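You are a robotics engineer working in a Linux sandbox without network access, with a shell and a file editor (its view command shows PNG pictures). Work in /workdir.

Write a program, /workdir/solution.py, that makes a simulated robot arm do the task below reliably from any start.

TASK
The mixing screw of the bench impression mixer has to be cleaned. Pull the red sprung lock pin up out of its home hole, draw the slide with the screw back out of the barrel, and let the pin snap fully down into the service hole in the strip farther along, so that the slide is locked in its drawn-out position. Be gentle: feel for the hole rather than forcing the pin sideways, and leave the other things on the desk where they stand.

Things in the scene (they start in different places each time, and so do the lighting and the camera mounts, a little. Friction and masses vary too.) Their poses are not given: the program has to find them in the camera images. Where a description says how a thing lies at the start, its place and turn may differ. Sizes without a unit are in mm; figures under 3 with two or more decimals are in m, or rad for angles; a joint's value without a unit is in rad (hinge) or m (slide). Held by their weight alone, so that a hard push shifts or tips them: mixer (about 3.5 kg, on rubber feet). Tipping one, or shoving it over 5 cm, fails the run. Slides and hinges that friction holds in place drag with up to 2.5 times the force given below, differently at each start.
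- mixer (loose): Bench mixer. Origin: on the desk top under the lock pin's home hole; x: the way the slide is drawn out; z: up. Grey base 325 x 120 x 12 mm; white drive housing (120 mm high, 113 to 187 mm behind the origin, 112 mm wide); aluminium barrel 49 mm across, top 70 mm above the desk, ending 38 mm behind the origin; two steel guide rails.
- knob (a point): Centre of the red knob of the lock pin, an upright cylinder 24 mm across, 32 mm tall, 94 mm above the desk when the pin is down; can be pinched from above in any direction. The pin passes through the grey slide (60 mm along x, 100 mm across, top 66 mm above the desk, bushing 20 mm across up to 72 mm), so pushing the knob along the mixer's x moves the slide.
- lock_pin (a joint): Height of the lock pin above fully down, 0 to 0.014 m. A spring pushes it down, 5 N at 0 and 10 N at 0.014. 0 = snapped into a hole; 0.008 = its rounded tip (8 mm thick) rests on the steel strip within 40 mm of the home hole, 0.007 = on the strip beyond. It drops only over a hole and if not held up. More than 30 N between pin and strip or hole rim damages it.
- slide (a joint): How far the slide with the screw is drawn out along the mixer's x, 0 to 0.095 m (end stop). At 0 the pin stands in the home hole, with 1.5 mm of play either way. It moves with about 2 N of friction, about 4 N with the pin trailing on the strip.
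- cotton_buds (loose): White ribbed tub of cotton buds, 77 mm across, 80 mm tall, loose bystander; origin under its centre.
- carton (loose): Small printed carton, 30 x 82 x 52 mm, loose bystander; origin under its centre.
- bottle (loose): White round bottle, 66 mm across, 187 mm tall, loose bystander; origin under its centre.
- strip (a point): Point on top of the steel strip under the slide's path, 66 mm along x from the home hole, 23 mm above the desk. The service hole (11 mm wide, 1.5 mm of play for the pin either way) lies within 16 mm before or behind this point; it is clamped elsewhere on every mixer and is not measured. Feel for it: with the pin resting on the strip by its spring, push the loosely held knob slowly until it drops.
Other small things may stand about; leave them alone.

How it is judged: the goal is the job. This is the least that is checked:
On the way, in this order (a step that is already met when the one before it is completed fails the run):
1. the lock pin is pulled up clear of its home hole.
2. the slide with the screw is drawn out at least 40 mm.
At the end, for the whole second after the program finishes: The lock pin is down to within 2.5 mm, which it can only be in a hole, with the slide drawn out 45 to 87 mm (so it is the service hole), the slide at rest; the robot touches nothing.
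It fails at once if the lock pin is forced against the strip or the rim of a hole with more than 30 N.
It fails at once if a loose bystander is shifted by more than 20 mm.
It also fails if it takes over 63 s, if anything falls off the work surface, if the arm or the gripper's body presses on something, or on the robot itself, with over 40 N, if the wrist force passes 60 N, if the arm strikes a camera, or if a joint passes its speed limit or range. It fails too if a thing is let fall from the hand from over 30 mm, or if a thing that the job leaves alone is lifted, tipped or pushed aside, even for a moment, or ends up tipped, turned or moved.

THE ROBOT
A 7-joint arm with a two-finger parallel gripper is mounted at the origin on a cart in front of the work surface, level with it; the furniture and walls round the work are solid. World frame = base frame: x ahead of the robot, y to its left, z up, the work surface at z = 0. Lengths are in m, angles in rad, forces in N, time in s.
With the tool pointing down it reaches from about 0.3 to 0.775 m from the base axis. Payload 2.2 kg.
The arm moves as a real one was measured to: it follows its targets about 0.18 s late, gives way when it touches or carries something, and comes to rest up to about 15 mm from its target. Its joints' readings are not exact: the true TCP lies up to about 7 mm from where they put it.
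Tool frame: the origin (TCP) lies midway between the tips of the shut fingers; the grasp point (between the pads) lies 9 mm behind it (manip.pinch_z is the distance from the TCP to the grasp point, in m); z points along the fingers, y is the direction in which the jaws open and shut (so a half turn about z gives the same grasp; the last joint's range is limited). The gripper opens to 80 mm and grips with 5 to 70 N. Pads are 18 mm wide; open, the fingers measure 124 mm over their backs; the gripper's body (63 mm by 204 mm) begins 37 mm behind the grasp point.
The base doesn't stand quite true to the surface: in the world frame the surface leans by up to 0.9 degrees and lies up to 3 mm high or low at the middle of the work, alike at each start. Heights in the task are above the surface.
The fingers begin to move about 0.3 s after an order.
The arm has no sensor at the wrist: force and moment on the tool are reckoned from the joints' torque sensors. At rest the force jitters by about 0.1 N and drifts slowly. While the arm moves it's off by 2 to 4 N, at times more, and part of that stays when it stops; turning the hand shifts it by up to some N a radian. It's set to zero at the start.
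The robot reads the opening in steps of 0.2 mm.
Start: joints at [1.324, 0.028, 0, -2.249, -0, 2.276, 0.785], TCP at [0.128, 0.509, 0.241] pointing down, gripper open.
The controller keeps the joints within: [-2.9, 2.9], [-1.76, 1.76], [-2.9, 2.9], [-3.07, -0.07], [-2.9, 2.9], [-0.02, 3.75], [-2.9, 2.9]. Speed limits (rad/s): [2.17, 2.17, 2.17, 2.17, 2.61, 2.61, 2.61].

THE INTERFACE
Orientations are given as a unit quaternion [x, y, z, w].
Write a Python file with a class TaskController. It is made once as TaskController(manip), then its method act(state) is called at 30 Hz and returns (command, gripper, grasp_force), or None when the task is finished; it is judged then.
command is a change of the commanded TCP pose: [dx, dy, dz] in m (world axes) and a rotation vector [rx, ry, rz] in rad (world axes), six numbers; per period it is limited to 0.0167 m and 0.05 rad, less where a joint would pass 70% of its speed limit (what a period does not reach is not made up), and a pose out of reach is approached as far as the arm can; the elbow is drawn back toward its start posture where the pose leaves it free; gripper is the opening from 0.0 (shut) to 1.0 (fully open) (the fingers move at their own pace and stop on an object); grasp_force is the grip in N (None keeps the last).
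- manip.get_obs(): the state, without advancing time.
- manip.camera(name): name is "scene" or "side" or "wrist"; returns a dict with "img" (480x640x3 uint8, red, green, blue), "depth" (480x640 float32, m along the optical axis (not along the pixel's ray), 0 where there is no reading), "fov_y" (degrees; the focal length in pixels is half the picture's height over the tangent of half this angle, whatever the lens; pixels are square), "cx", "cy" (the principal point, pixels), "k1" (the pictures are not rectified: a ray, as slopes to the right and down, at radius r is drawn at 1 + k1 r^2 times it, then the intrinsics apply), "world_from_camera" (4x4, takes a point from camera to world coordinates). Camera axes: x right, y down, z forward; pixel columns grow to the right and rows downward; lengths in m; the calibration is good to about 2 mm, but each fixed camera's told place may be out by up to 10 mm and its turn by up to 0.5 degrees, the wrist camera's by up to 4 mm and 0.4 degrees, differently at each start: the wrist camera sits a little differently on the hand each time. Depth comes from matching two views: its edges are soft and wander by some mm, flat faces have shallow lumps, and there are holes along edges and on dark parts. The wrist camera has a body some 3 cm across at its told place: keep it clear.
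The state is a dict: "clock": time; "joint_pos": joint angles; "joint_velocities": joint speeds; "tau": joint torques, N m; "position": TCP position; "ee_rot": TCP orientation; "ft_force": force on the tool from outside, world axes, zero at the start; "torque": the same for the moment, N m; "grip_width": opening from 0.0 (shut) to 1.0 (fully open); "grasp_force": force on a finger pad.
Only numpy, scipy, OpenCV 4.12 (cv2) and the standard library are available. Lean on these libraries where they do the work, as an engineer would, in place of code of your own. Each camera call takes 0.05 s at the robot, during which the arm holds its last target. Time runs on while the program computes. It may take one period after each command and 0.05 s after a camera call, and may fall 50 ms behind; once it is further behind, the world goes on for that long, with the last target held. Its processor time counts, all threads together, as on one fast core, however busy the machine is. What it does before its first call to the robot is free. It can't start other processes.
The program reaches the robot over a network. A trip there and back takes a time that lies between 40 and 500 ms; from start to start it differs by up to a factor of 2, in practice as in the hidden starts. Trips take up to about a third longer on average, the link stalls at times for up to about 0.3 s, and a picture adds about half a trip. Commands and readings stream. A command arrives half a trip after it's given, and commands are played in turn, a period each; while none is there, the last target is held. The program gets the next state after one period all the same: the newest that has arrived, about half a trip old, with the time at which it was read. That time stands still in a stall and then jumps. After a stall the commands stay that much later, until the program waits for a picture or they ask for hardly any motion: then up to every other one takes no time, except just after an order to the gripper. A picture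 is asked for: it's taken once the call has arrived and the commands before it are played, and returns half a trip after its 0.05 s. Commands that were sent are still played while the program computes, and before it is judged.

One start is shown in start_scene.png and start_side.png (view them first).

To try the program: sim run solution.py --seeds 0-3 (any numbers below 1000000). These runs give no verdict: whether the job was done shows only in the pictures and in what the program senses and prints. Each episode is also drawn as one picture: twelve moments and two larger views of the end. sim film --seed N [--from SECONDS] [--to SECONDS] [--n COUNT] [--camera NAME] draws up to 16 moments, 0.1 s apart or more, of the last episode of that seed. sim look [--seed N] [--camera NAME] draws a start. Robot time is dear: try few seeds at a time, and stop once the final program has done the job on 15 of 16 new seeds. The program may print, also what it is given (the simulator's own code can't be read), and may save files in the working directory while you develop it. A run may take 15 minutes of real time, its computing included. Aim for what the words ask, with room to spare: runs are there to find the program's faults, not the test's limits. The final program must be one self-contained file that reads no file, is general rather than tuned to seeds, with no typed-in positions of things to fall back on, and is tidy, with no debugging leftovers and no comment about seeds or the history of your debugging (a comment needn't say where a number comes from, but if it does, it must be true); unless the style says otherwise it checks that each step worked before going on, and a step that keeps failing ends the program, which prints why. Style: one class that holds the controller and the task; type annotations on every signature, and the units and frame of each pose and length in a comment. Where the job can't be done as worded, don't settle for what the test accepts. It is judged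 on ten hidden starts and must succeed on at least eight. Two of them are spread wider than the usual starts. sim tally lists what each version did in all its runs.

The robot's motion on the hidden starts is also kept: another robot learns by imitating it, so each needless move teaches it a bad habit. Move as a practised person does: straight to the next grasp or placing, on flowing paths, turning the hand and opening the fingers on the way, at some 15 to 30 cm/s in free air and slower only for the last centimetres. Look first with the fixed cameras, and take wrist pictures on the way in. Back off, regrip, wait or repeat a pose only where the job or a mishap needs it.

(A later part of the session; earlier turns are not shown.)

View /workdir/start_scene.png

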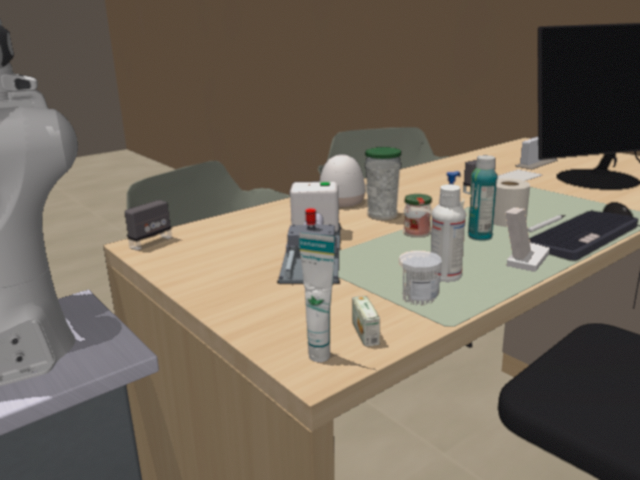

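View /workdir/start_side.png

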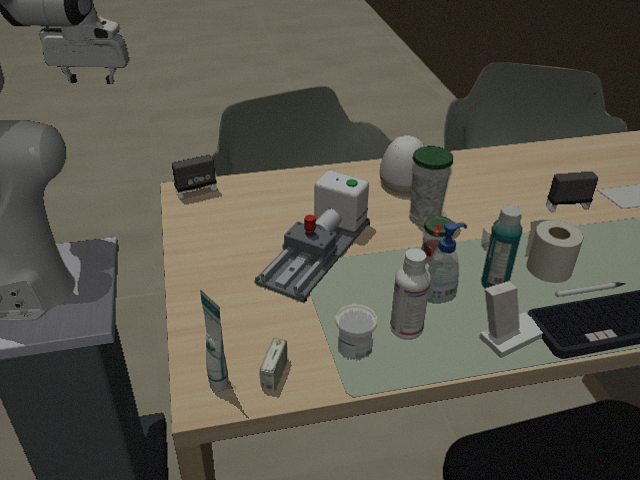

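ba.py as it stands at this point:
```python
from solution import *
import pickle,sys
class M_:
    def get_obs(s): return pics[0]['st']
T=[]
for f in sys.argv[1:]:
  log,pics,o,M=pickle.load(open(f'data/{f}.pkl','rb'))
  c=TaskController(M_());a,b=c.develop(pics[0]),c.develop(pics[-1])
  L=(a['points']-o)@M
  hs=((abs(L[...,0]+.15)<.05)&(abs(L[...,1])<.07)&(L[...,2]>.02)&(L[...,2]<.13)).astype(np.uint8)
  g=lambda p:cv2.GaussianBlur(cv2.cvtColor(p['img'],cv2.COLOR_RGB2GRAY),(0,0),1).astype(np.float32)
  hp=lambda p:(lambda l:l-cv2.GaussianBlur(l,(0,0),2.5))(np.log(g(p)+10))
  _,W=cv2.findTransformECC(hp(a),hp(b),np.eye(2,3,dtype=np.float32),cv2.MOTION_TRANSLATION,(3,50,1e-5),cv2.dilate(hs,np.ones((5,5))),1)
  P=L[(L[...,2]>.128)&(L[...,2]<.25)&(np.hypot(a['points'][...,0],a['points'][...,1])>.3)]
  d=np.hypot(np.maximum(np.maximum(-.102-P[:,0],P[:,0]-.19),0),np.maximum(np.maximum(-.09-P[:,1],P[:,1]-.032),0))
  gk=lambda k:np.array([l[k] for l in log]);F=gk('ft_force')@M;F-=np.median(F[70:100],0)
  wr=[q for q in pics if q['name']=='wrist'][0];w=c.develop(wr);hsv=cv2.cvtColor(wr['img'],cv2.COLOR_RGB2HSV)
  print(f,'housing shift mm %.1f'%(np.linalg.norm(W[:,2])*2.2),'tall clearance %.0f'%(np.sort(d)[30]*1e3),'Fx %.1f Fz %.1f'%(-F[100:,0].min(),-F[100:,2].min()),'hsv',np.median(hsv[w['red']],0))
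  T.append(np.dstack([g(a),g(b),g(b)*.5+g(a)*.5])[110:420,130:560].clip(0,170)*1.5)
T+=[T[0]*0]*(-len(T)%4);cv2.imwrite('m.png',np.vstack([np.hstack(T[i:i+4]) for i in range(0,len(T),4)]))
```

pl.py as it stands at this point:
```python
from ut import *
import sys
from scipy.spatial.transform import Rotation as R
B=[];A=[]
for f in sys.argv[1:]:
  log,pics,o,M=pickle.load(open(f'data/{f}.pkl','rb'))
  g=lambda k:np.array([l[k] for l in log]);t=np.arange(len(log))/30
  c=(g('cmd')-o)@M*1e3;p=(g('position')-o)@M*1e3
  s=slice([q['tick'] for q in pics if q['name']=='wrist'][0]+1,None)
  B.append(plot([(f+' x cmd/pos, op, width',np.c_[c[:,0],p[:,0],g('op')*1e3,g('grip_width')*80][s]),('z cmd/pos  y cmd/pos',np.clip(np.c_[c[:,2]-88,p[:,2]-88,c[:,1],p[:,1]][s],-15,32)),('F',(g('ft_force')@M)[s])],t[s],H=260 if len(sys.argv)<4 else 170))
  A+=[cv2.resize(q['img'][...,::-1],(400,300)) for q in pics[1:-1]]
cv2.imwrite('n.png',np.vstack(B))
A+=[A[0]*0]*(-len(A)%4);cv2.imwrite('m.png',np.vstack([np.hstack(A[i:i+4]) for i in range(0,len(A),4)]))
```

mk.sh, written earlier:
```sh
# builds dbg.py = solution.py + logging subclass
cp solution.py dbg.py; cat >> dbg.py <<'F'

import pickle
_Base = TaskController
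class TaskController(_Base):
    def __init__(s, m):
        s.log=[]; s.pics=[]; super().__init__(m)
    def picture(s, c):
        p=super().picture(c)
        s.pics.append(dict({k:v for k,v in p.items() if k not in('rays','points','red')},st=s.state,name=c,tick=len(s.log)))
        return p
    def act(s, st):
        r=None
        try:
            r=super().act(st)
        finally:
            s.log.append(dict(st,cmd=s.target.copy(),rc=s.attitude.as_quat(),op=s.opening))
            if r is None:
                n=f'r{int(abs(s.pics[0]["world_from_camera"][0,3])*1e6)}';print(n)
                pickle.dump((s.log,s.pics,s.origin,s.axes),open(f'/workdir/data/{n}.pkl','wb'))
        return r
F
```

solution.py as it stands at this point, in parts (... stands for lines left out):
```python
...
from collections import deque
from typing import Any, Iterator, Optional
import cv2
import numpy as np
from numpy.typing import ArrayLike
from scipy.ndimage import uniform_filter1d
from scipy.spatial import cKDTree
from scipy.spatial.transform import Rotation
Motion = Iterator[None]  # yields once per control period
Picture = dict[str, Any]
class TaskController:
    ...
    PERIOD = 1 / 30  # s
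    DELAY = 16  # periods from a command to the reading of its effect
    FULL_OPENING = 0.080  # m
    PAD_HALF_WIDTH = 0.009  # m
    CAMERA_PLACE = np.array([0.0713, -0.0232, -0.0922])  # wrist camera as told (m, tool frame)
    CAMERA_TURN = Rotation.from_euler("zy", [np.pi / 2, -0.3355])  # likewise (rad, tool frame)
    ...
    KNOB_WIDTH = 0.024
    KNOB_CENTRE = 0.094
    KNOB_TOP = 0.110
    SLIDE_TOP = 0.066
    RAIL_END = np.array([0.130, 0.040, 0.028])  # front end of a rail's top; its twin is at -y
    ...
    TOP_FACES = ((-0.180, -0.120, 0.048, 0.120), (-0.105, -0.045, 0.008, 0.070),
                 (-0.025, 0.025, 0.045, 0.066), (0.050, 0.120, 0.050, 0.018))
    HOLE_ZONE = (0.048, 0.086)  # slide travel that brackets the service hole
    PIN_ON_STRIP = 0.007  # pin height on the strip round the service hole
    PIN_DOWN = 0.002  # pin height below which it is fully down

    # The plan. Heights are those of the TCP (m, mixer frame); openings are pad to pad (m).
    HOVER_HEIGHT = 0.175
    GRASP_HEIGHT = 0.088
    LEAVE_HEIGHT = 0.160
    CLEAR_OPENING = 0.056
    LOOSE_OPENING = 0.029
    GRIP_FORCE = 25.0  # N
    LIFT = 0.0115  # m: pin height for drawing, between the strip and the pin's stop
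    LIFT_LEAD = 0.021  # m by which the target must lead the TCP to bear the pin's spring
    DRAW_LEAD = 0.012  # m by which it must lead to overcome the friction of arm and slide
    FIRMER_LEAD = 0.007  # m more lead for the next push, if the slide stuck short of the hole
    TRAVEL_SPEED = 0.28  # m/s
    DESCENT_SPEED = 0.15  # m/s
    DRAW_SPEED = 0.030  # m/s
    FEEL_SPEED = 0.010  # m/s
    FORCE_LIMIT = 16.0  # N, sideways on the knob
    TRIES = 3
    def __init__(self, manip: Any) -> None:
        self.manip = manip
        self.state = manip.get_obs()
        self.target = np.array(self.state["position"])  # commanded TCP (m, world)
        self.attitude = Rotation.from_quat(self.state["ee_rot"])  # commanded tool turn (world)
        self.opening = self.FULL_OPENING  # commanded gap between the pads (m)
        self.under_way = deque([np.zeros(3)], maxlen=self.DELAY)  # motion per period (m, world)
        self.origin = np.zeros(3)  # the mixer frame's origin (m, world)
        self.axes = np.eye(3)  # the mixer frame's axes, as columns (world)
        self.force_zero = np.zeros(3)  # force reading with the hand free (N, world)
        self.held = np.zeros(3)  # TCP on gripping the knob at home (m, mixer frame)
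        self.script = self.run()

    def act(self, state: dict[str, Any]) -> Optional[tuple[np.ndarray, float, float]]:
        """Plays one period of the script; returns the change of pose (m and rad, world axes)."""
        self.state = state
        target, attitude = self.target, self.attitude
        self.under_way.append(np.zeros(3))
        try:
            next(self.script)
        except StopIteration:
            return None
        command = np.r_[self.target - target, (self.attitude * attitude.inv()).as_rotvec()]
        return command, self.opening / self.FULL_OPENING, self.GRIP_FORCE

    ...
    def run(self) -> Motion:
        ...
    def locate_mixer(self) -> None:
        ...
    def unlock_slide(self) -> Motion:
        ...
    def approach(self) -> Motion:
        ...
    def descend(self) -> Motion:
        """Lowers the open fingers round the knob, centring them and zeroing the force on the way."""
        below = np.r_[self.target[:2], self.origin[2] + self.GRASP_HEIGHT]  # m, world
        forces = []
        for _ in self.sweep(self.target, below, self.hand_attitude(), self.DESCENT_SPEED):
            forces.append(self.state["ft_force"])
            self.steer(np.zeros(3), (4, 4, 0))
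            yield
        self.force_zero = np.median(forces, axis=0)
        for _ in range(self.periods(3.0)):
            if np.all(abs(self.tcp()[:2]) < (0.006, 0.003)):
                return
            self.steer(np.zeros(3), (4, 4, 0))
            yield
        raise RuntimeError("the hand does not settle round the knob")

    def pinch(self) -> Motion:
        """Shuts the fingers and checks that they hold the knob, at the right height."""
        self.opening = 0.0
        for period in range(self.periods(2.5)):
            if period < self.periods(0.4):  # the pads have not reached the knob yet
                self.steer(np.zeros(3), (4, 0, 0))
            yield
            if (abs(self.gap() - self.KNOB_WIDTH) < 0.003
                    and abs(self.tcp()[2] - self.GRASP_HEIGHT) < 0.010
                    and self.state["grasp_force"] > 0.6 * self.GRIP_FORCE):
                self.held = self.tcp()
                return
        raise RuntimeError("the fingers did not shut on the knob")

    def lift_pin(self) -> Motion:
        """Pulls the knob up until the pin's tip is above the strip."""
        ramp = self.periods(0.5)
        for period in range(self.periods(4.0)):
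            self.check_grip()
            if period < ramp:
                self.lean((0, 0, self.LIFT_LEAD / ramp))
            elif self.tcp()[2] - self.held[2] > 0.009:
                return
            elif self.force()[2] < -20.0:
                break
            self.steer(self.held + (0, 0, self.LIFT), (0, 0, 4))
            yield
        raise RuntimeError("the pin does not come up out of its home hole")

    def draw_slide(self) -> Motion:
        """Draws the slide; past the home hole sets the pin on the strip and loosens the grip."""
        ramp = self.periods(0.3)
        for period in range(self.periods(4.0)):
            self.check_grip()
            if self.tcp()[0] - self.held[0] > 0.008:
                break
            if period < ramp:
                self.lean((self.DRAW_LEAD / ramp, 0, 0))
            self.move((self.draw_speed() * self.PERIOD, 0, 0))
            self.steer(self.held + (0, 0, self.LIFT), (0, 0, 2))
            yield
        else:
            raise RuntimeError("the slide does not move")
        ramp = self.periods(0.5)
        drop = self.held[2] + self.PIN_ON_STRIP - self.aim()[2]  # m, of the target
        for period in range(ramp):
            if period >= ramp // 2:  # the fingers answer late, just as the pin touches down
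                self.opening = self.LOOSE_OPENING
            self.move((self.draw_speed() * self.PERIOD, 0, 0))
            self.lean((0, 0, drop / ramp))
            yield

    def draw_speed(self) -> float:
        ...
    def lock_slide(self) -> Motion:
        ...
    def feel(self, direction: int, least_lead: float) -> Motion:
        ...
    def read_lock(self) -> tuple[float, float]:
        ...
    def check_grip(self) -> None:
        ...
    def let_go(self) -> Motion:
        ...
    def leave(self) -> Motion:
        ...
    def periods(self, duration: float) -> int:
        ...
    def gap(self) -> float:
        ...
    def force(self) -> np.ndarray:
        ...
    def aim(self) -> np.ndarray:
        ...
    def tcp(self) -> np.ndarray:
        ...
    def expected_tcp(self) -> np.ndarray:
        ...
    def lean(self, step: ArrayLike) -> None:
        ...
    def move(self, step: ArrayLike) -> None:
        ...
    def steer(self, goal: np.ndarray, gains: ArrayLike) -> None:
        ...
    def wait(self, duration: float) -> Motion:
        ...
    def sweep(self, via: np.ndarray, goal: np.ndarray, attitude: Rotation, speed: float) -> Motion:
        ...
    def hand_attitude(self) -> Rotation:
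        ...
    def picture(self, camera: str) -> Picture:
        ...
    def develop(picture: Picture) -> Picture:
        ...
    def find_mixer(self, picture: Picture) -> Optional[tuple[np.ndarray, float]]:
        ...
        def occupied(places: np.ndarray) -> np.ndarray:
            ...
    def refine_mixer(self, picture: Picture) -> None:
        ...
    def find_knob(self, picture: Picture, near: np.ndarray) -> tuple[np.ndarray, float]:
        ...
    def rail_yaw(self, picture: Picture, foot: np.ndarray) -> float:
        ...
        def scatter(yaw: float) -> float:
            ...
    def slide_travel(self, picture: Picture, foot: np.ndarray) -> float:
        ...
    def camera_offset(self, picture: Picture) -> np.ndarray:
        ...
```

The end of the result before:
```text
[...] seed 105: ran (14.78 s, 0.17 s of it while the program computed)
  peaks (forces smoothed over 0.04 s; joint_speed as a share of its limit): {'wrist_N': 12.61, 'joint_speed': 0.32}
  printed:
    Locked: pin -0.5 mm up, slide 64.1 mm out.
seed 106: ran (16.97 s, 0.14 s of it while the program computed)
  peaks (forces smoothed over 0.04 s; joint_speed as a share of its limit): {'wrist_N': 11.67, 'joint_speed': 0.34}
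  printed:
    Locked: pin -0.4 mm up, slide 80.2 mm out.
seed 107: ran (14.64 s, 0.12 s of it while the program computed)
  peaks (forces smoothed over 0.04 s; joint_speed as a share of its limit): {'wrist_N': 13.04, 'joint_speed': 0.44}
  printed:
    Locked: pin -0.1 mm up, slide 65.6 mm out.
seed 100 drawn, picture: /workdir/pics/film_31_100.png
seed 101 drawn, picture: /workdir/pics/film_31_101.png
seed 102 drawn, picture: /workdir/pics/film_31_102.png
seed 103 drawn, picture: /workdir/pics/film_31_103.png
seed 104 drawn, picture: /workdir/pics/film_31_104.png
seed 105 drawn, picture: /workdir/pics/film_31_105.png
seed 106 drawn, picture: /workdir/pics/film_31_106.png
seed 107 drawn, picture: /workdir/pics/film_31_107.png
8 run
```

```bash
cd /workdir; sim run dbg.py --seeds 102-103 | tee out.txt | grep -v drawn; N=$(grep -o 'r[0-9]\{6\}' out.txt); python3 ba.py $N; python3 pl.py $N; python3 -c "
import cv2,numpy as np
I=[cv2.resize(cv2.imread(f'pics/film_31_{i}.png')[675:],(900,338)) for i in range(100,108)]
cv2.imwrite('m.png',np.vstack([np.hstack(I[i:i+2]) for i in range(0,8,2)]))"
```

View /workdir/n.png

View /workdir/m.png

```text
seed 102: ran (16.53 s, 0.21 s of it while the program computed)
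  peaks (forces smoothed over 0.04 s; joint_speed as a share of its limit): {'wrist_N': 14.1, 'joint_speed': 0.35}
  printed:
      t 3.4 origin [0.525 0.05  0.003] yaw -168 coarse err [ -6.  -3. -14.] 5.5 cam [-1.  2. -0.] h0 -0.3 t0 -0.6
      t 13.7 knob [75.3 -3.1 -1.6] mixer shift 3.4 tcp [77.1 -0.9 92.7] held [-1.3 -0.6 89.7]
    Locked: pin -0.4 mm up, slide 72.4 mm out.
    r356050
seed 103: ran (18.22 s, 0.19 s of it while the program computed)
  peaks (forces smoothed over 0.04 s; joint_speed as a share of its limit): {'wrist_N': 15.58, 'joint_speed': 0.38}
  printed:
      t 3.9 origin [ 0.505 -0.079  0.005] yaw -171 coarse err [-18.  15.   8.] 3.0 cam [ 1.6 -0.7  0. ] h0 -0.1 t0 -0.6
      t 15.3 knob [80.8 -3.7 -1.9] mixer shift 3.8 tcp [82.8  0.2 91.1] held [-0.6  0.4 88.2]
    Locked: pin -0.3 mm up, slide 77.6 mm out.
    r336783
2 run
r356050 housing shift mm 0.0 tall clearance 205 Fx 9.2 Fz 16.3 hsv [  1. 193. 135.]
r336783 housing shift mm 0.0 tall clearance 17 Fx 7.7 Fz 15.3 hsv [  1. 163.  96.]
[ WARN:0@1.454] global loadsave.cpp:1063 imwrite_ Unsupported depth image for selected encoder is fallbacked to CV_8U.
```

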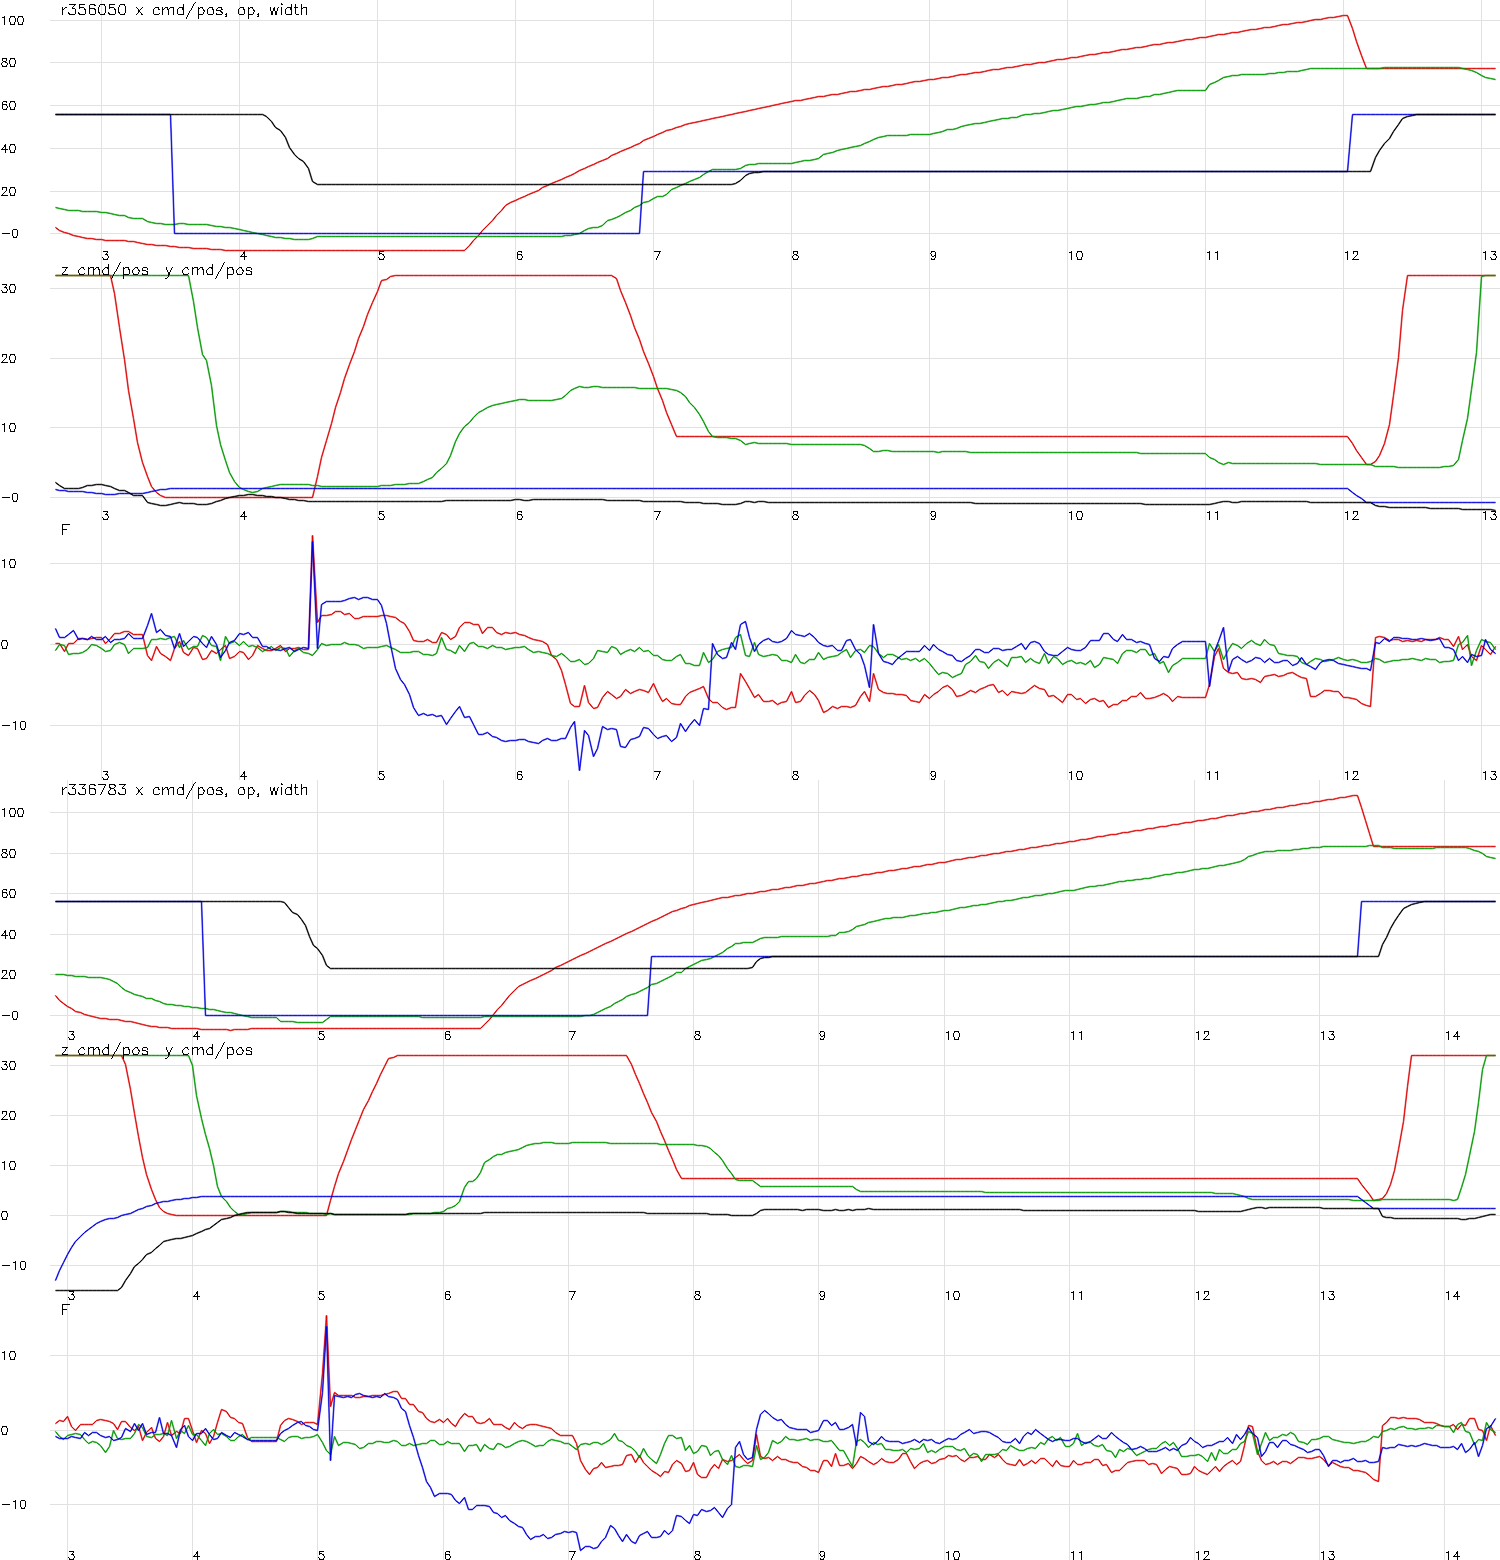

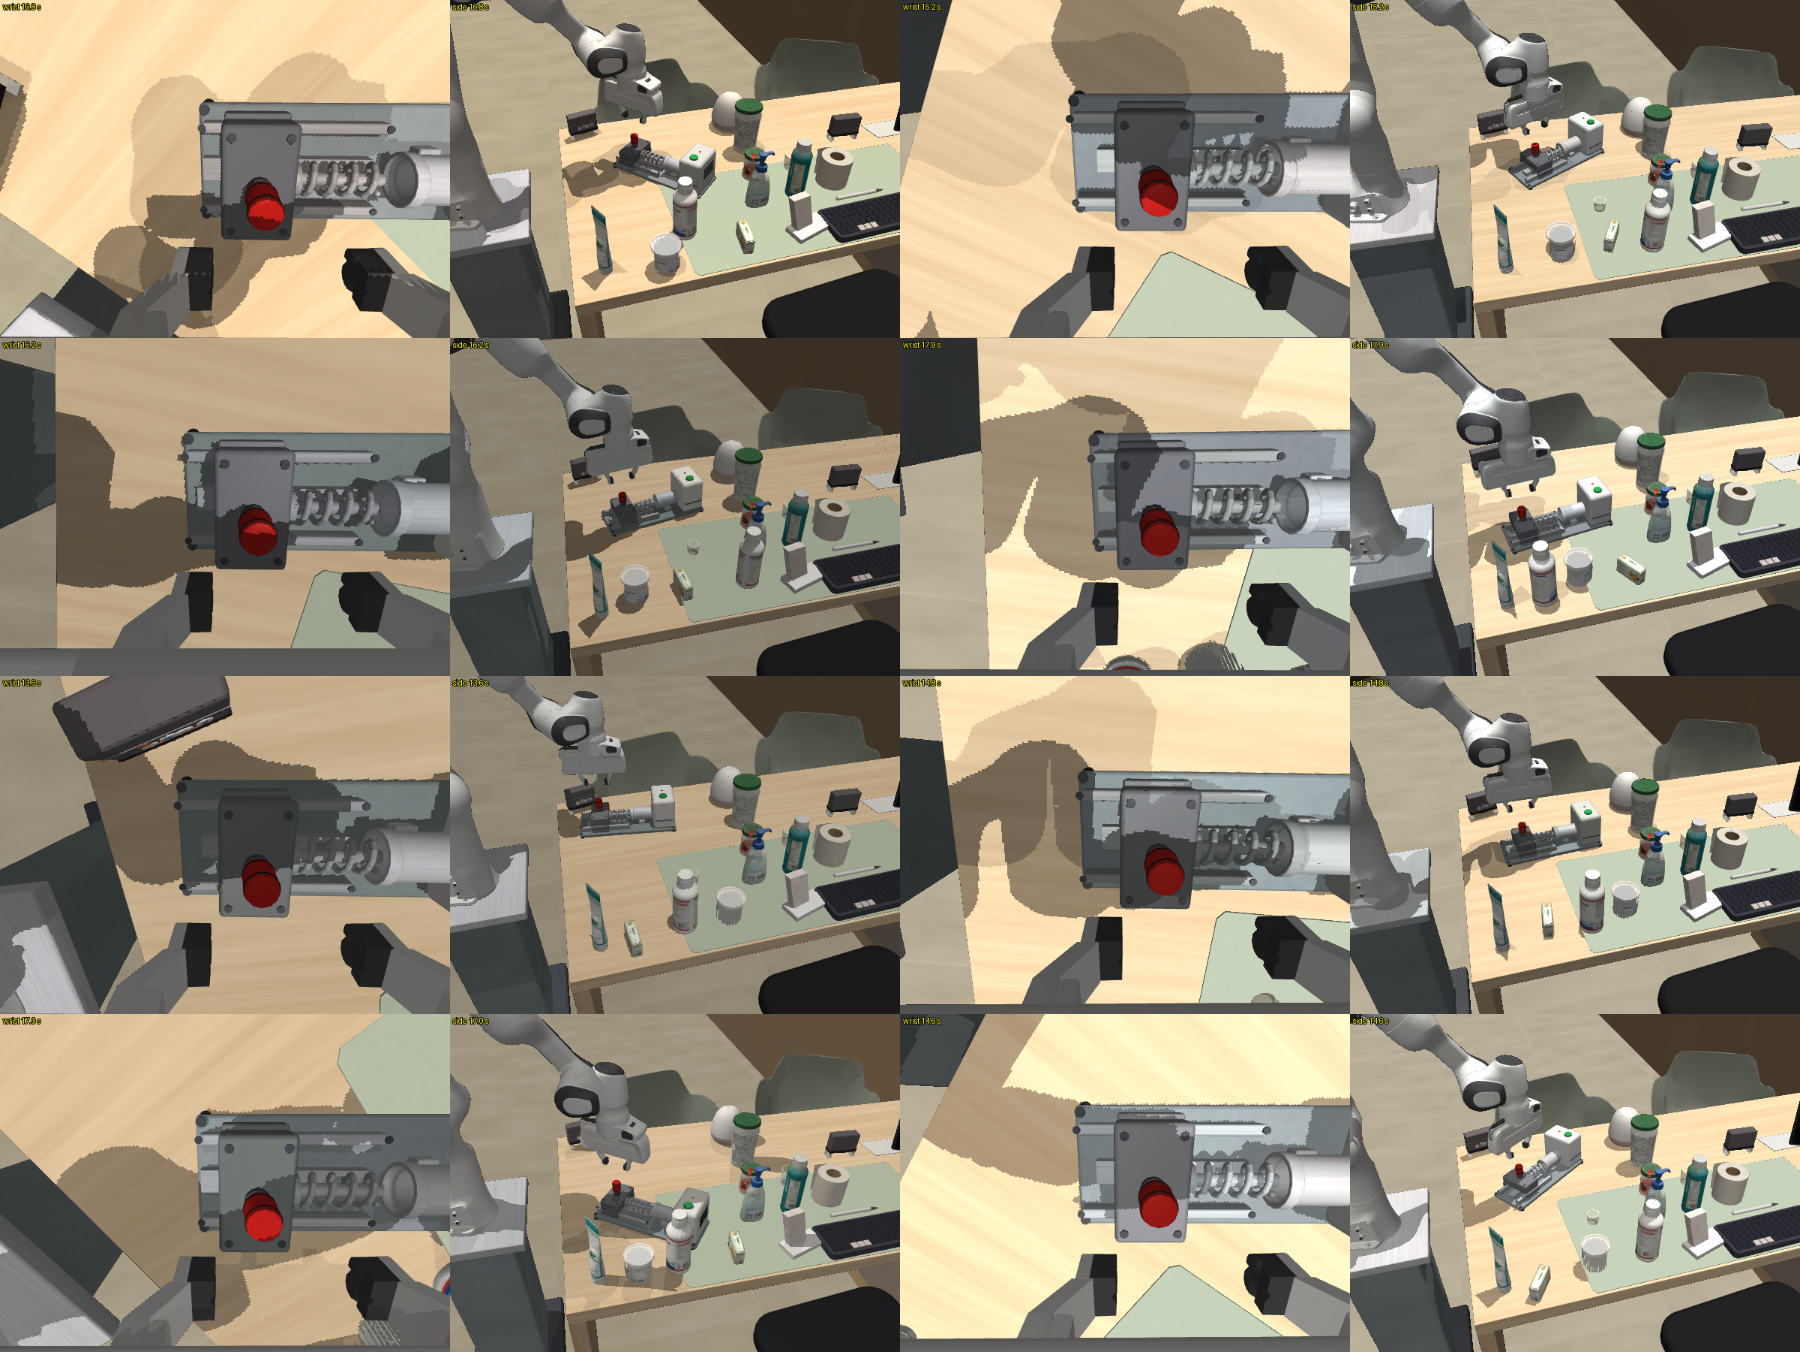

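```bash
cd /workdir; python3 - <<'E'
s=open('solution.py').read()
def rep(a,b):
    global s
    assert s.count(a)==1,a
    s=s.replace(a,b)
rep("    GRIP_FORCE = 25.0  # N\n","    TOUCH_FORCE = 7.0  # N, while the fingers shut\n    GRIP_FORCE = 22.0  # N, for lifting and pushing\n")
rep("    LIFT_LEAD = 0.021  # m by which the target must lead the TCP to bear the pin's spring\n    DRAW_LEAD = 0.012  # m by which it must lead to overcome the friction of arm and slide\n",
"    # The target must lead the TCP to bear a load, and the more so the farther the arm reaches.\n    LIFT_LEAD = 0.034  # m per m of reach, for the pin's spring\n    DRAW_LEAD = 0.012  # m, for the friction of arm and slide\n")
rep("        self.under_way = deque","        self.grip = self.TOUCH_FORCE  # commanded grip (N)\n        self.under_way = deque")
rep("self.FULL_OPENING, self.GRIP_FORCE","self.FULL_OPENING, self.grip")
rep('''"""Shuts the fingers and checks that they hold the knob, at the right height."""
        self.opening = 0.0
''','''"""Shuts the fingers softly, and firms the grip once they are on the knob."""
        self.opening, self.grip = 0.0, self.TOUCH_FORCE
''')
rep("""0.6 * self.GRIP_FORCE):
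                self.held = self.tcp()
""","""0.5 * self.TOUCH_FORCE):
                self.held, self.grip = self.tcp(), self.GRIP_FORCE
""")
rep("""        ramp = self.periods(0.5)
        for period in range(self.periods(4.0)):
            self.check_grip()
            if period < ramp:
                self.lean((0, 0, self.LIFT_LEAD / ramp))
""","""        ramp, reach = self.periods(0.5), np.hypot(*self.origin[:2])  # periods; m from the base
        for period in range(self.periods(4.0)):
            self.check_grip()
            if period < ramp:
                self.lean((0, 0, self.LIFT_LEAD * reach / ramp))
""")
rep('"""Lowers the open fingers round the knob, centring them and zeroing the force on the way."""','"""Lowers the open fingers round the knob; centres them and zeroes the force on the way."""')
open('solution.py','w').write(s)
E
awk 'length>100' solution.py; sh mk.sh; (sim run dbg.py --seeds 102-103; sim run dbg.py --seeds 6) | tee out.txt | grep -v drawn; N=$(grep -o 'r[0-9]\{6\}' out.txt); python3 ba.py $N; python3 pl.py $N
```

View /workdir/n.png

```text
seed 102: ran (16.77 s, 0.22 s of it while the program computed)
  peaks (forces smoothed over 0.04 s; joint_speed as a share of its limit): {'wrist_N': 13.09, 'joint_speed': 0.35}
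  printed:
      t 3.4 origin [0.525 0.05  0.003] yaw -168 coarse err [ -6.  -3. -14.] 6.0 cam [-1.  2. -0.] h0 -0.2 t0 -0.6
      t 13.9 knob [75.3 -3.9 -1.6] mixer shift 3.3 tcp [77.  -1.4 92.7] held [-2.1 -0.6 89.6]
    Locked: pin -0.4 mm up, slide 72.6 mm out.
    r356050
seed 103: ran (18.52 s, 0.18 s of it while the program computed)
  peaks (forces smoothed over 0.04 s; joint_speed as a share of its limit): {'wrist_N': 14.79, 'joint_speed': 0.38}
  printed:
      t 3.9 origin [ 0.505 -0.079  0.005] yaw -171 coarse err [-18.  15.   8.] 3.0 cam [ 1.6 -0.7  0. ] h0 -0.1 t0 -0.6
      t 15.5 knob [80.9 -3.6 -1.9] mixer shift 4.1 tcp [83.   0.4 91. ] held [-2.5  0.3 88.1]
    Locked: pin -0.2 mm up, slide 77.5 mm out.
    r336783
2 run
seed 6: ran (18.16 s, 0.23 s of it while the program computed)
  peaks (forces smoothed over 0.04 s; joint_speed as a share of its limit): {'wrist_N': 11.94, 'joint_speed': 0.27}
  printed:
      t 3.7 origin [0.619 0.024 0.011] yaw 156 coarse err [ 5. 17. -8.] 3.0 cam [1.4 0.5 0. ] h0 -0.4 t0 -1.1
      t 15.5 knob [85.3 -3.5 -1.6] mixer shift 4.8 tcp [87.4 -3.6 88.6] held [-0.6 -2.4 84.9]
    Locked: pin -0.7 mm up, slide 81.6 mm out.
    r320968
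1 run
r356050 housing shift mm 0.0 tall clearance 205 Fx 8.9 Fz 13.0 hsv [  1. 193. 135.]
r336783 housing shift mm 0.2 tall clearance 17 Fx 7.8 Fz 15.0 hsv [  1. 163.  96.]
r320968 housing shift mm 0.0 tall clearance 99 Fx 8.4 Fz 11.7 hsv [  1. 210.  90.]
[ WARN:0@2.200] global loadsave.cpp:1063 imwrite_ Unsupported depth image for selected encoder is fallbacked to CV_8U.
```

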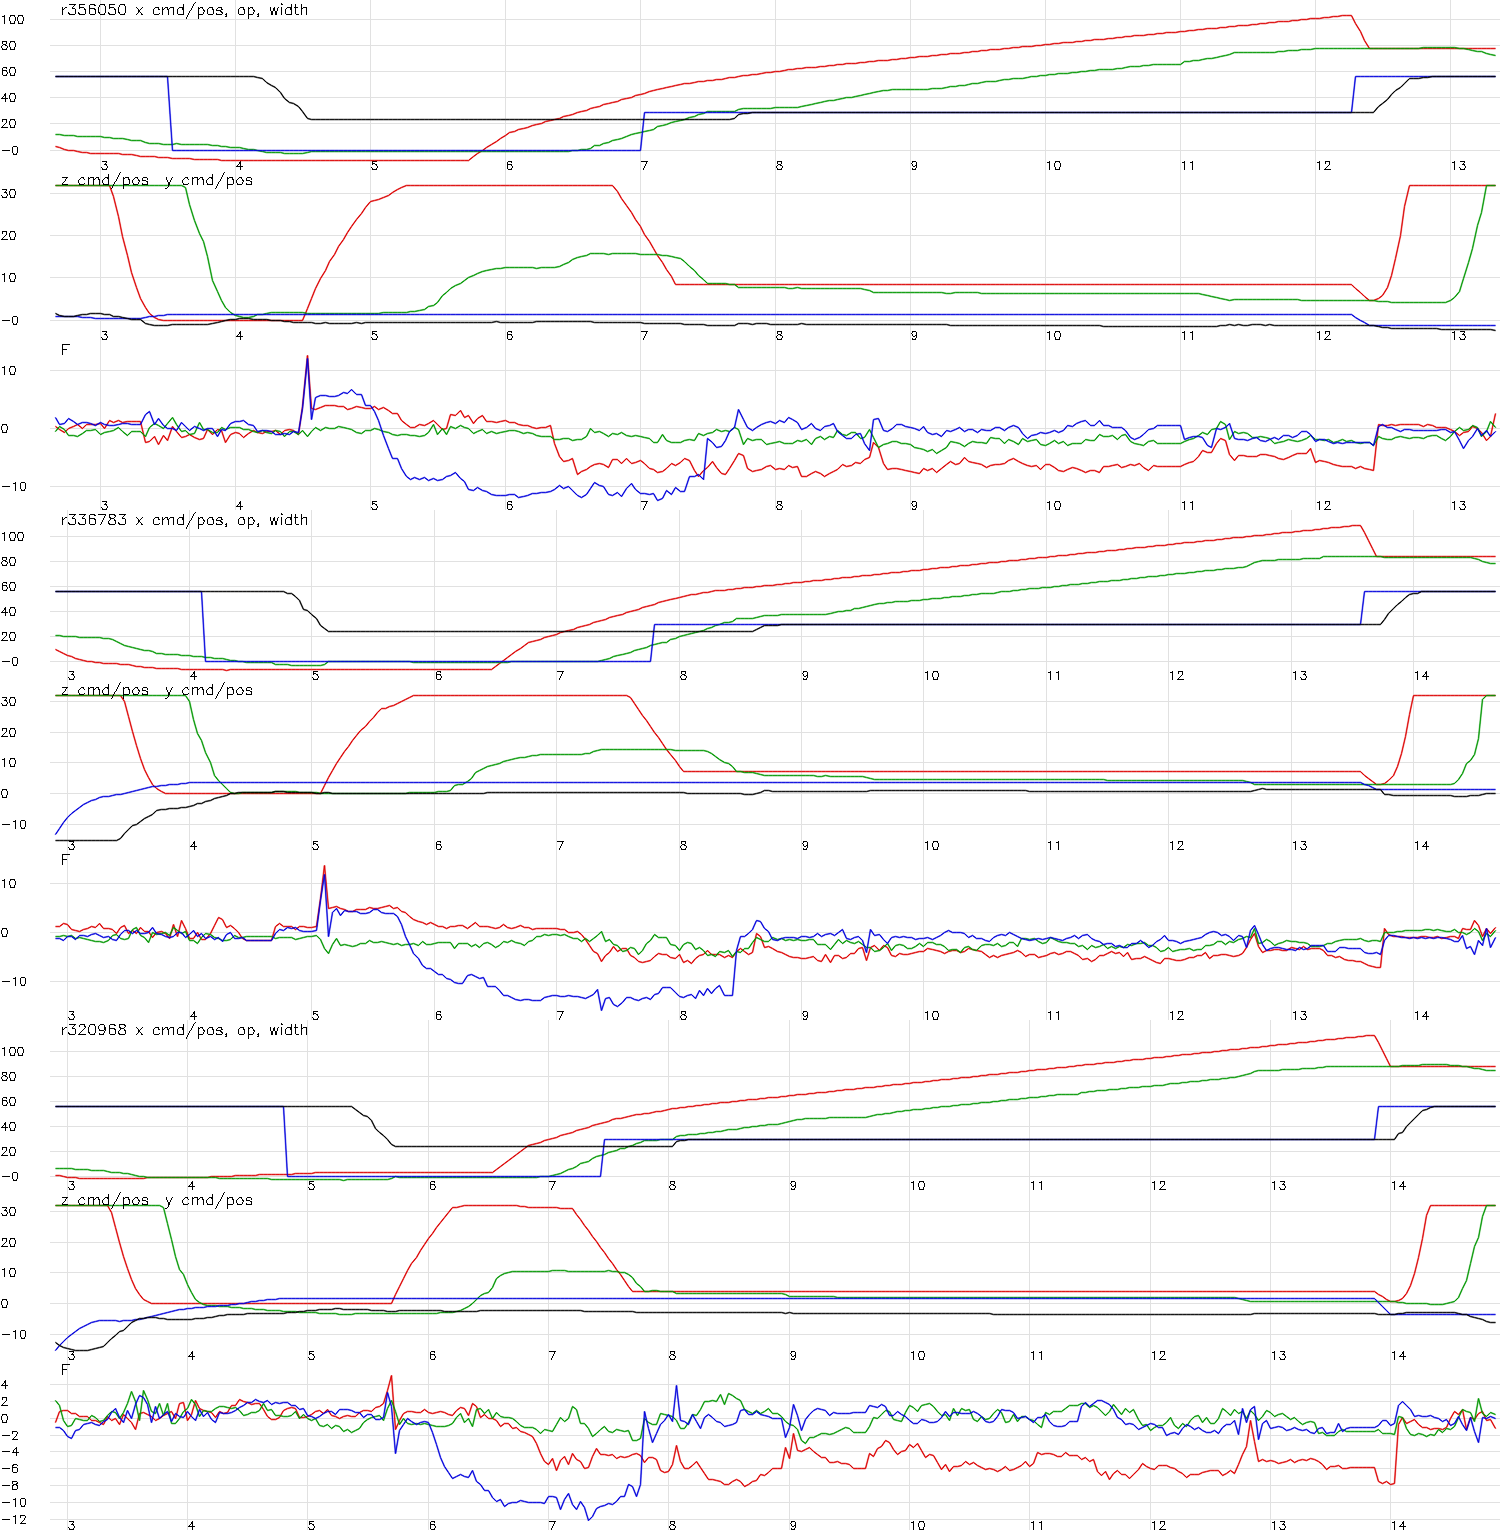

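```bash
cd /workdir; python3 - <<'E'
s=open('solution.py').read()
def rep(a,b):
    global s
    assert s.count(a)==1,a
    s=s.replace(a,b)
rep("""        for period in range(self.periods(2.5)):
            if period < self.periods(0.4):  # the pads have not reached the knob yet
                self.steer(np.zeros(3), (4, 0, 0))
            yield
            if (abs(self.gap() - self.KNOB_WIDTH) < 0.003
""","""        for _ in range(self.periods(2.5)):
            yield
            if (abs(self.gap() - self.KNOB_WIDTH) < 0.0015
                    and abs(self.force()[0]) < self.FORCE_LIMIT / 2
""")
rep("once they are on the knob.","once both are on the knob.")
open('solution.py','w').write(s)
E
sim run solution.py --seeds 200-207 | tee f1.txt | grep -v printed
```

```text
seed 200: ran (14.73 s, 0.13 s of it while the program computed)
  peaks (forces smoothed over 0.04 s; joint_speed as a share of its limit): {'wrist_N': 11.22, 'joint_speed': 0.28}
    Locked: pin -0.6 mm up, slide 68.2 mm out.
seed 201: ran (16.49 s, 0.07 s of it while the program computed)
  peaks (forces smoothed over 0.04 s; joint_speed as a share of its limit): {'wrist_N': 12.71, 'joint_speed': 0.29}
    Locked: pin -0.2 mm up, slide 72.7 mm out.
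seed 202: ran (14.96 s, 0.19 s of it while the program computed)
  peaks (forces smoothed over 0.04 s; joint_speed as a share of its limit): {'wrist_N': 11.17, 'joint_speed': 0.33}
    Locked: pin -0.4 mm up, slide 61.1 mm out.
seed 203: ran (15.42 s, 0.16 s of it while the program computed)
  peaks (forces smoothed over 0.04 s; joint_speed as a share of its limit): {'wrist_N': 11.77, 'joint_speed': 0.22}
    Locked: pin -0.5 mm up, slide 60.2 mm out.
seed 204: ran (13.87 s, 0.08 s of it while the program computed)
  peaks (forces smoothed over 0.04 s; joint_speed as a share of its limit): {'wrist_N': 11.1, 'joint_speed': 0.26}
    Locked: pin -0.3 mm up, slide 51.2 mm out.
seed 205: ran (15.07 s, 0.15 s of it while the program computed)
  peaks (forces smoothed over 0.04 s; joint_speed as a share of its limit): {'wrist_N': 11.47, 'joint_speed': 0.34}
    Locked: pin -0.3 mm up, slide 64.4 mm out.
seed 206: ran (16.58 s, 0.2 s of it while the program computed)
  peaks (forces smoothed over 0.04 s; joint_speed as a share of its limit): {'wrist_N': 11.07, 'joint_speed': 0.32}
    Locked: pin -0.4 mm up, slide 78.7 mm out.
seed 207: ran (15.46 s, 0.18 s of it while the program computed)
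  peaks (forces smoothed over 0.04 s; joint_speed as a share of its limit): {'wrist_N': 11.09, 'joint_speed': 0.33}
    Locked: pin -0.5 mm up, slide 76.0 mm out.
seed 200 drawn, picture: /workdir/pics/film_44_200.png
seed 201 drawn, picture: /workdir/pics/film_44_201.png
seed 202 drawn, picture: /workdir/pics/film_44_202.png
seed 203 drawn, picture: /workdir/pics/film_44_203.png
seed 204 drawn, picture: /workdir/pics/film_44_204.png
seed 205 drawn, picture: /workdir/pics/film_44_205.png
seed 206 drawn, picture: /workdir/pics/film_44_206.png
seed 207 drawn, picture: /workdir/pics/film_44_207.png
8 run
```

```bash
cd /workdir; sim run solution.py --seeds 208-215 | tee f2.txt | grep -v 'printed\|drawn'; python3 -c "
import cv2,numpy as np,re
F=re.findall(r'/workdir/pics/\S+png',open('f1.txt').read()+open('f2.txt').read())
I=[cv2.imread(f) for f in F]
I=[np.hstack([i[:225,:300],i[450:675,900:],cv2.resize(i[675:,:600],(300,225))]) for i in I]
cv2.imwrite('m.png',np.vstack([np.hstack(I[i:i+2]) for i in range(0,16,2)]))"; sim tally | tail -20
```

View /workdir/m.png

```text
seed 208: ran (16.14 s, 0.15 s of it while the program computed)
  peaks (forces smoothed over 0.04 s; joint_speed as a share of its limit): {'wrist_N': 13.48, 'joint_speed': 0.35}
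    Locked: pin -0.4 mm up, slide 80.1 mm out.
seed 209: ran (14.82 s, 0.16 s of it while the program computed)
  peaks (forces smoothed over 0.04 s; joint_speed as a share of its limit): {'wrist_N': 13.33, 'joint_speed': 0.24}
    Locked: pin -0.6 mm up, slide 55.2 mm out.
seed 210: ran (13.44 s, 0.16 s of it while the program computed)
  peaks (forces smoothed over 0.04 s; joint_speed as a share of its limit): {'wrist_N': 11.83, 'joint_speed': 0.41}
    Locked: pin -0.2 mm up, slide 51.5 mm out.
seed 211: ran (14.22 s, 0.15 s of it while the program computed)
  peaks (forces smoothed over 0.04 s; joint_speed as a share of its limit): {'wrist_N': 11.1, 'joint_speed': 0.29}
    Locked: pin -0.5 mm up, slide 61.1 mm out.
seed 212: ran (14.76 s, 0.08 s of it while the program computed)
  peaks (forces smoothed over 0.04 s; joint_speed as a share of its limit): {'wrist_N': 12.93, 'joint_speed': 0.34}
    Locked: pin -0.1 mm up, slide 56.0 mm out.
seed 213: ran (14.72 s)
  peaks (forces smoothed over 0.04 s; joint_speed as a share of its limit): {'wrist_N': 11.96, 'joint_speed': 0.36}
    Locked: pin -0.4 mm up, slide 63.5 mm out.
seed 214: ran (14.47 s, 0.05 s of it while the program computed)
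  peaks (forces smoothed over 0.04 s; joint_speed as a share of its limit): {'wrist_N': 11.63, 'joint_speed': 0.33}
    Locked: pin -0.1 mm up, slide 66.1 mm out.
seed 215: ran (15.91 s, 0.07 s of it while the program computed)
  peaks (forces smoothed over 0.04 s; joint_speed as a share of its limit): {'wrist_N': 12.24, 'joint_speed': 0.35}
    Locked: pin -0.0 mm up, slide 66.5 mm out.
8 run
versions 1-3: 7 runs
version 4, dbg.py: 4 runs, on seeds 0-3; peak wrist force 12 N, highest fall 0 mm, largest shift of a thing to be left alone 0 mm
version 5, dbg.py: 6 runs, on seeds 4-9; peak wrist force 12 N, highest fall 0 mm, largest shift of a thing to be left alone 0 mm
version 6, fa.py: 1 runs, on seeds 8; peak wrist force 12 N, highest fall 0 mm, largest shift of a thing to be left alone 0 mm
version 7, fb.py: 1 runs, on seeds 2; peak wrist force 11 N, highest fall 0 mm, largest shift of a thing to be left alone 0 mm
version 8, fc.py: 1 runs, on seeds 1; peak wrist force 12 N, highest fall 0 mm, largest shift of a thing to be left alone 0 mm
version 9, fa.py: 1 runs, on seeds 8; peak wrist force 12 N, highest fall 0 mm, largest shift of a thing to be left alone 0 mm
version 10, fb.py: 1 runs, on seeds 2; peak wrist force 11 N, highest fall 0 mm, largest shift of a thing to be left alone 0 mm
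version 11, fc.py: 1 runs, on seeds 1; peak wrist force 14 N, highest fall 0 mm, largest shift of a thing to be left alone 0 mm
version 12, solution.py: 8 runs, on seeds 100-107; peak wrist force 16 N, highest fall 0 mm, largest shift of a thing to be left alone 0 mm
version 13, dbg.py: 2 runs, on seeds 102-103; peak wrist force 16 N, highest fall 0 mm, largest shift of a thing to be left alone 0 mm
version 14, dbg.py: 3 runs, on seeds 6,102-103; peak wrist force 15 N, highest fall 0 mm, largest shift of a thing to be left alone 0 mm
version 15, solution.py as it stands: 16 runs, on seeds 200-215; peak wrist force 14 N, highest fall 0 mm, largest shift of a thing to be left alone 0 mm
```

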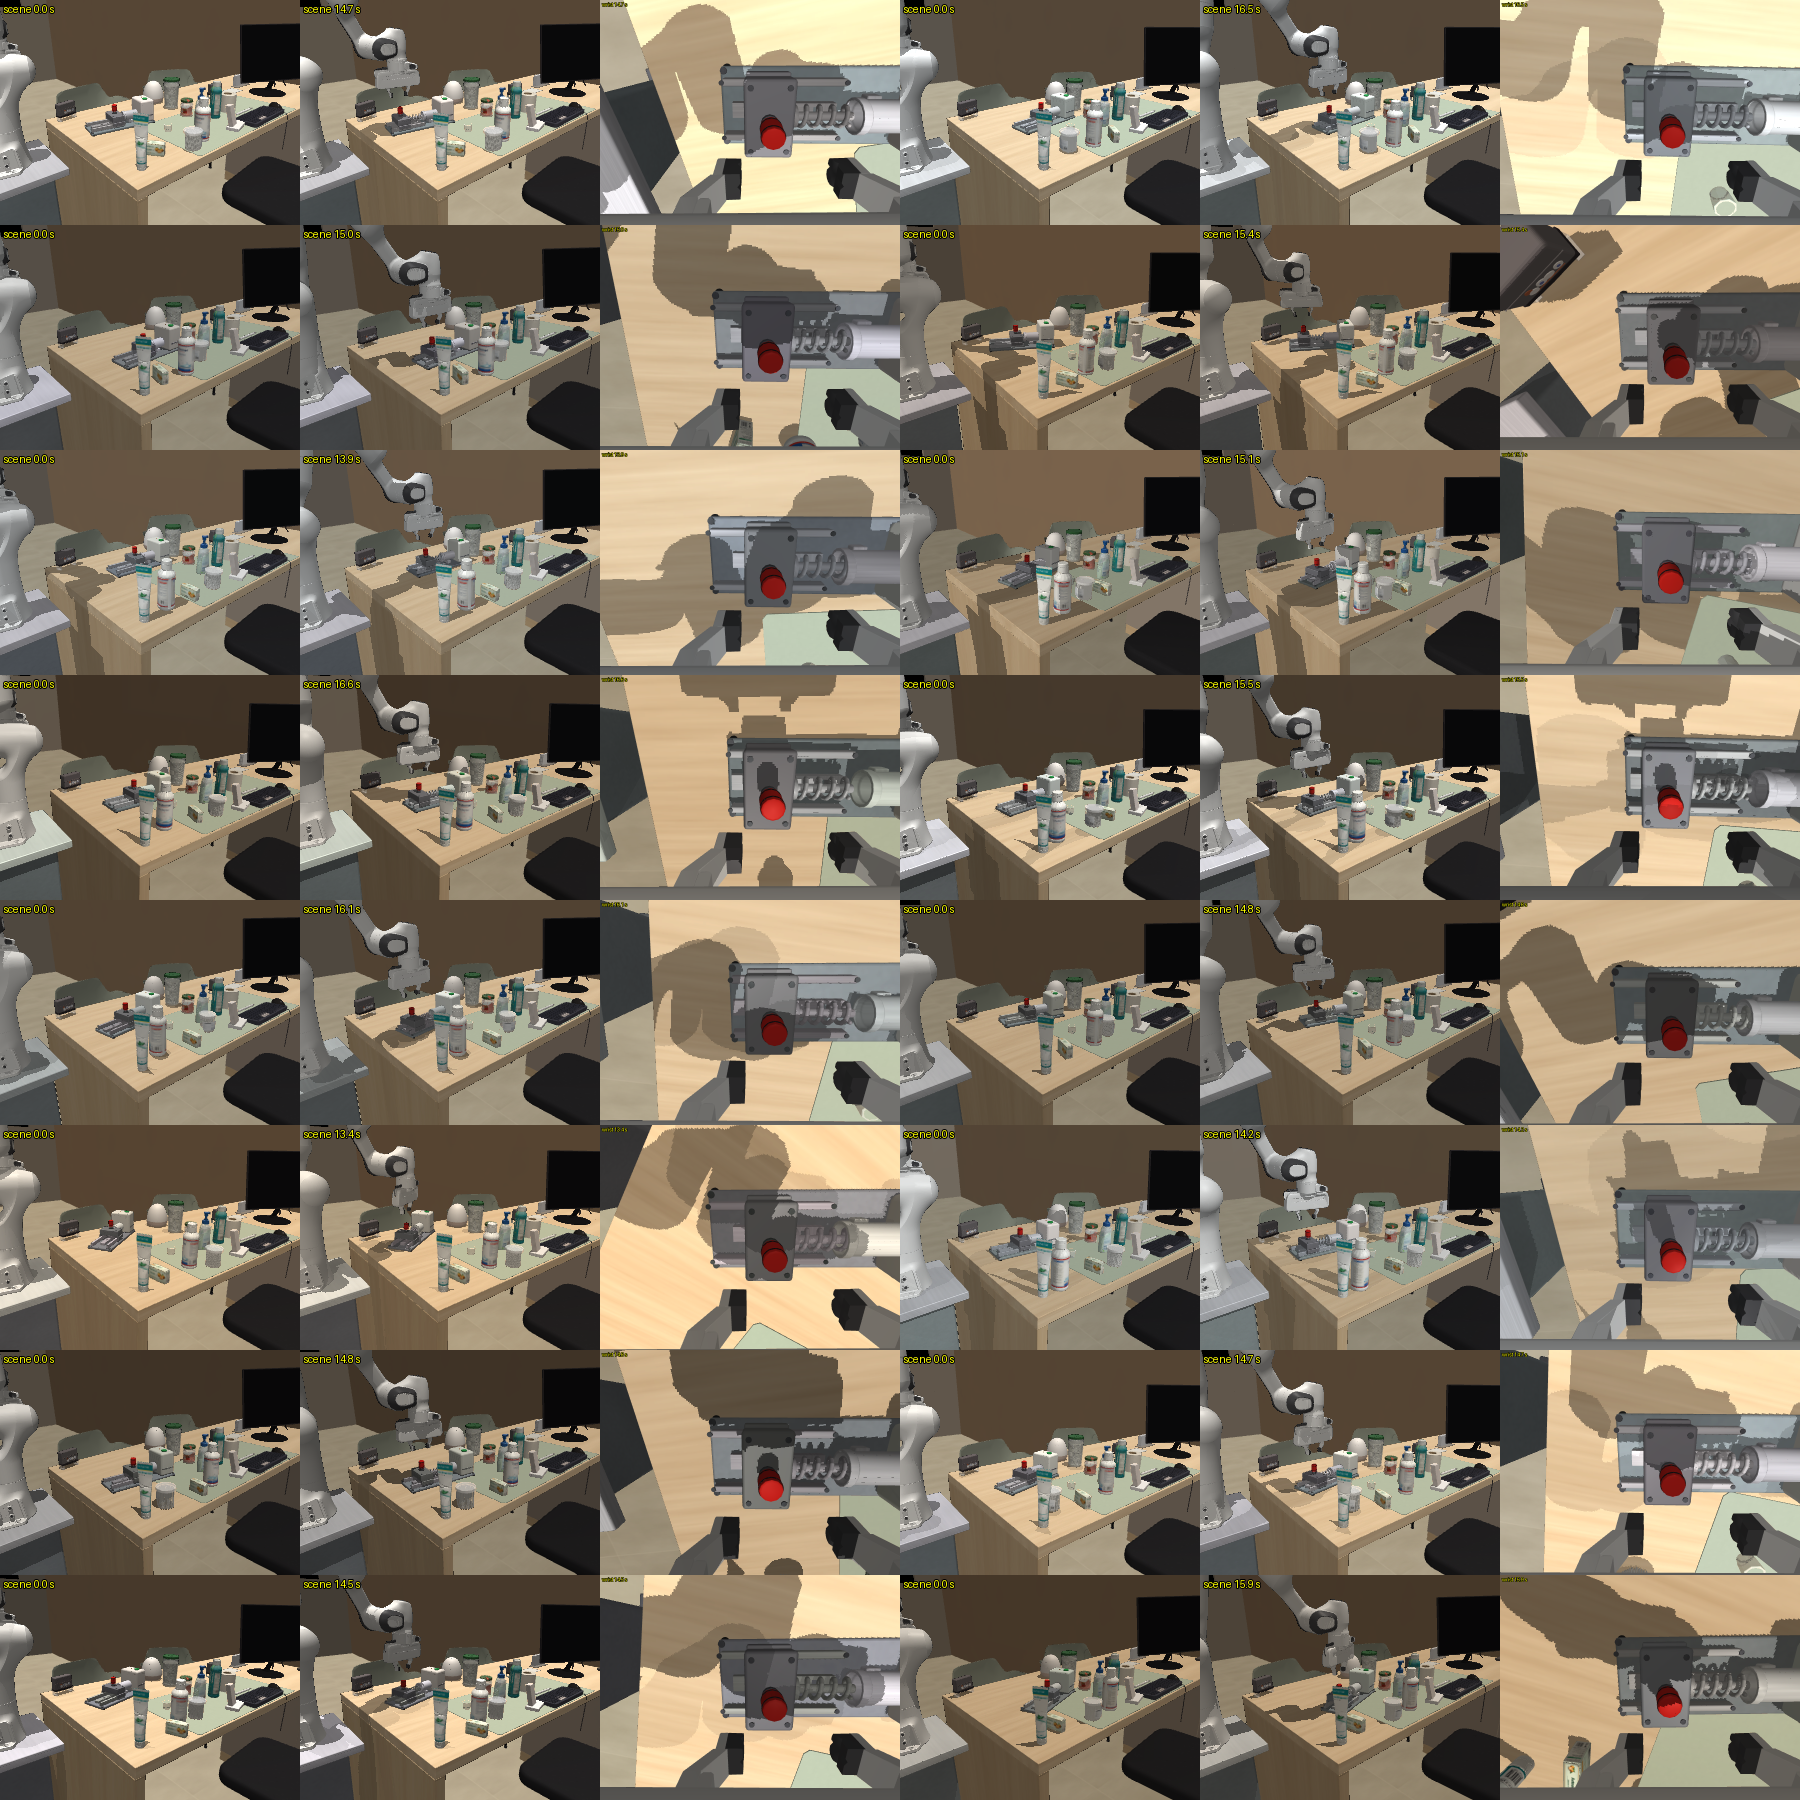

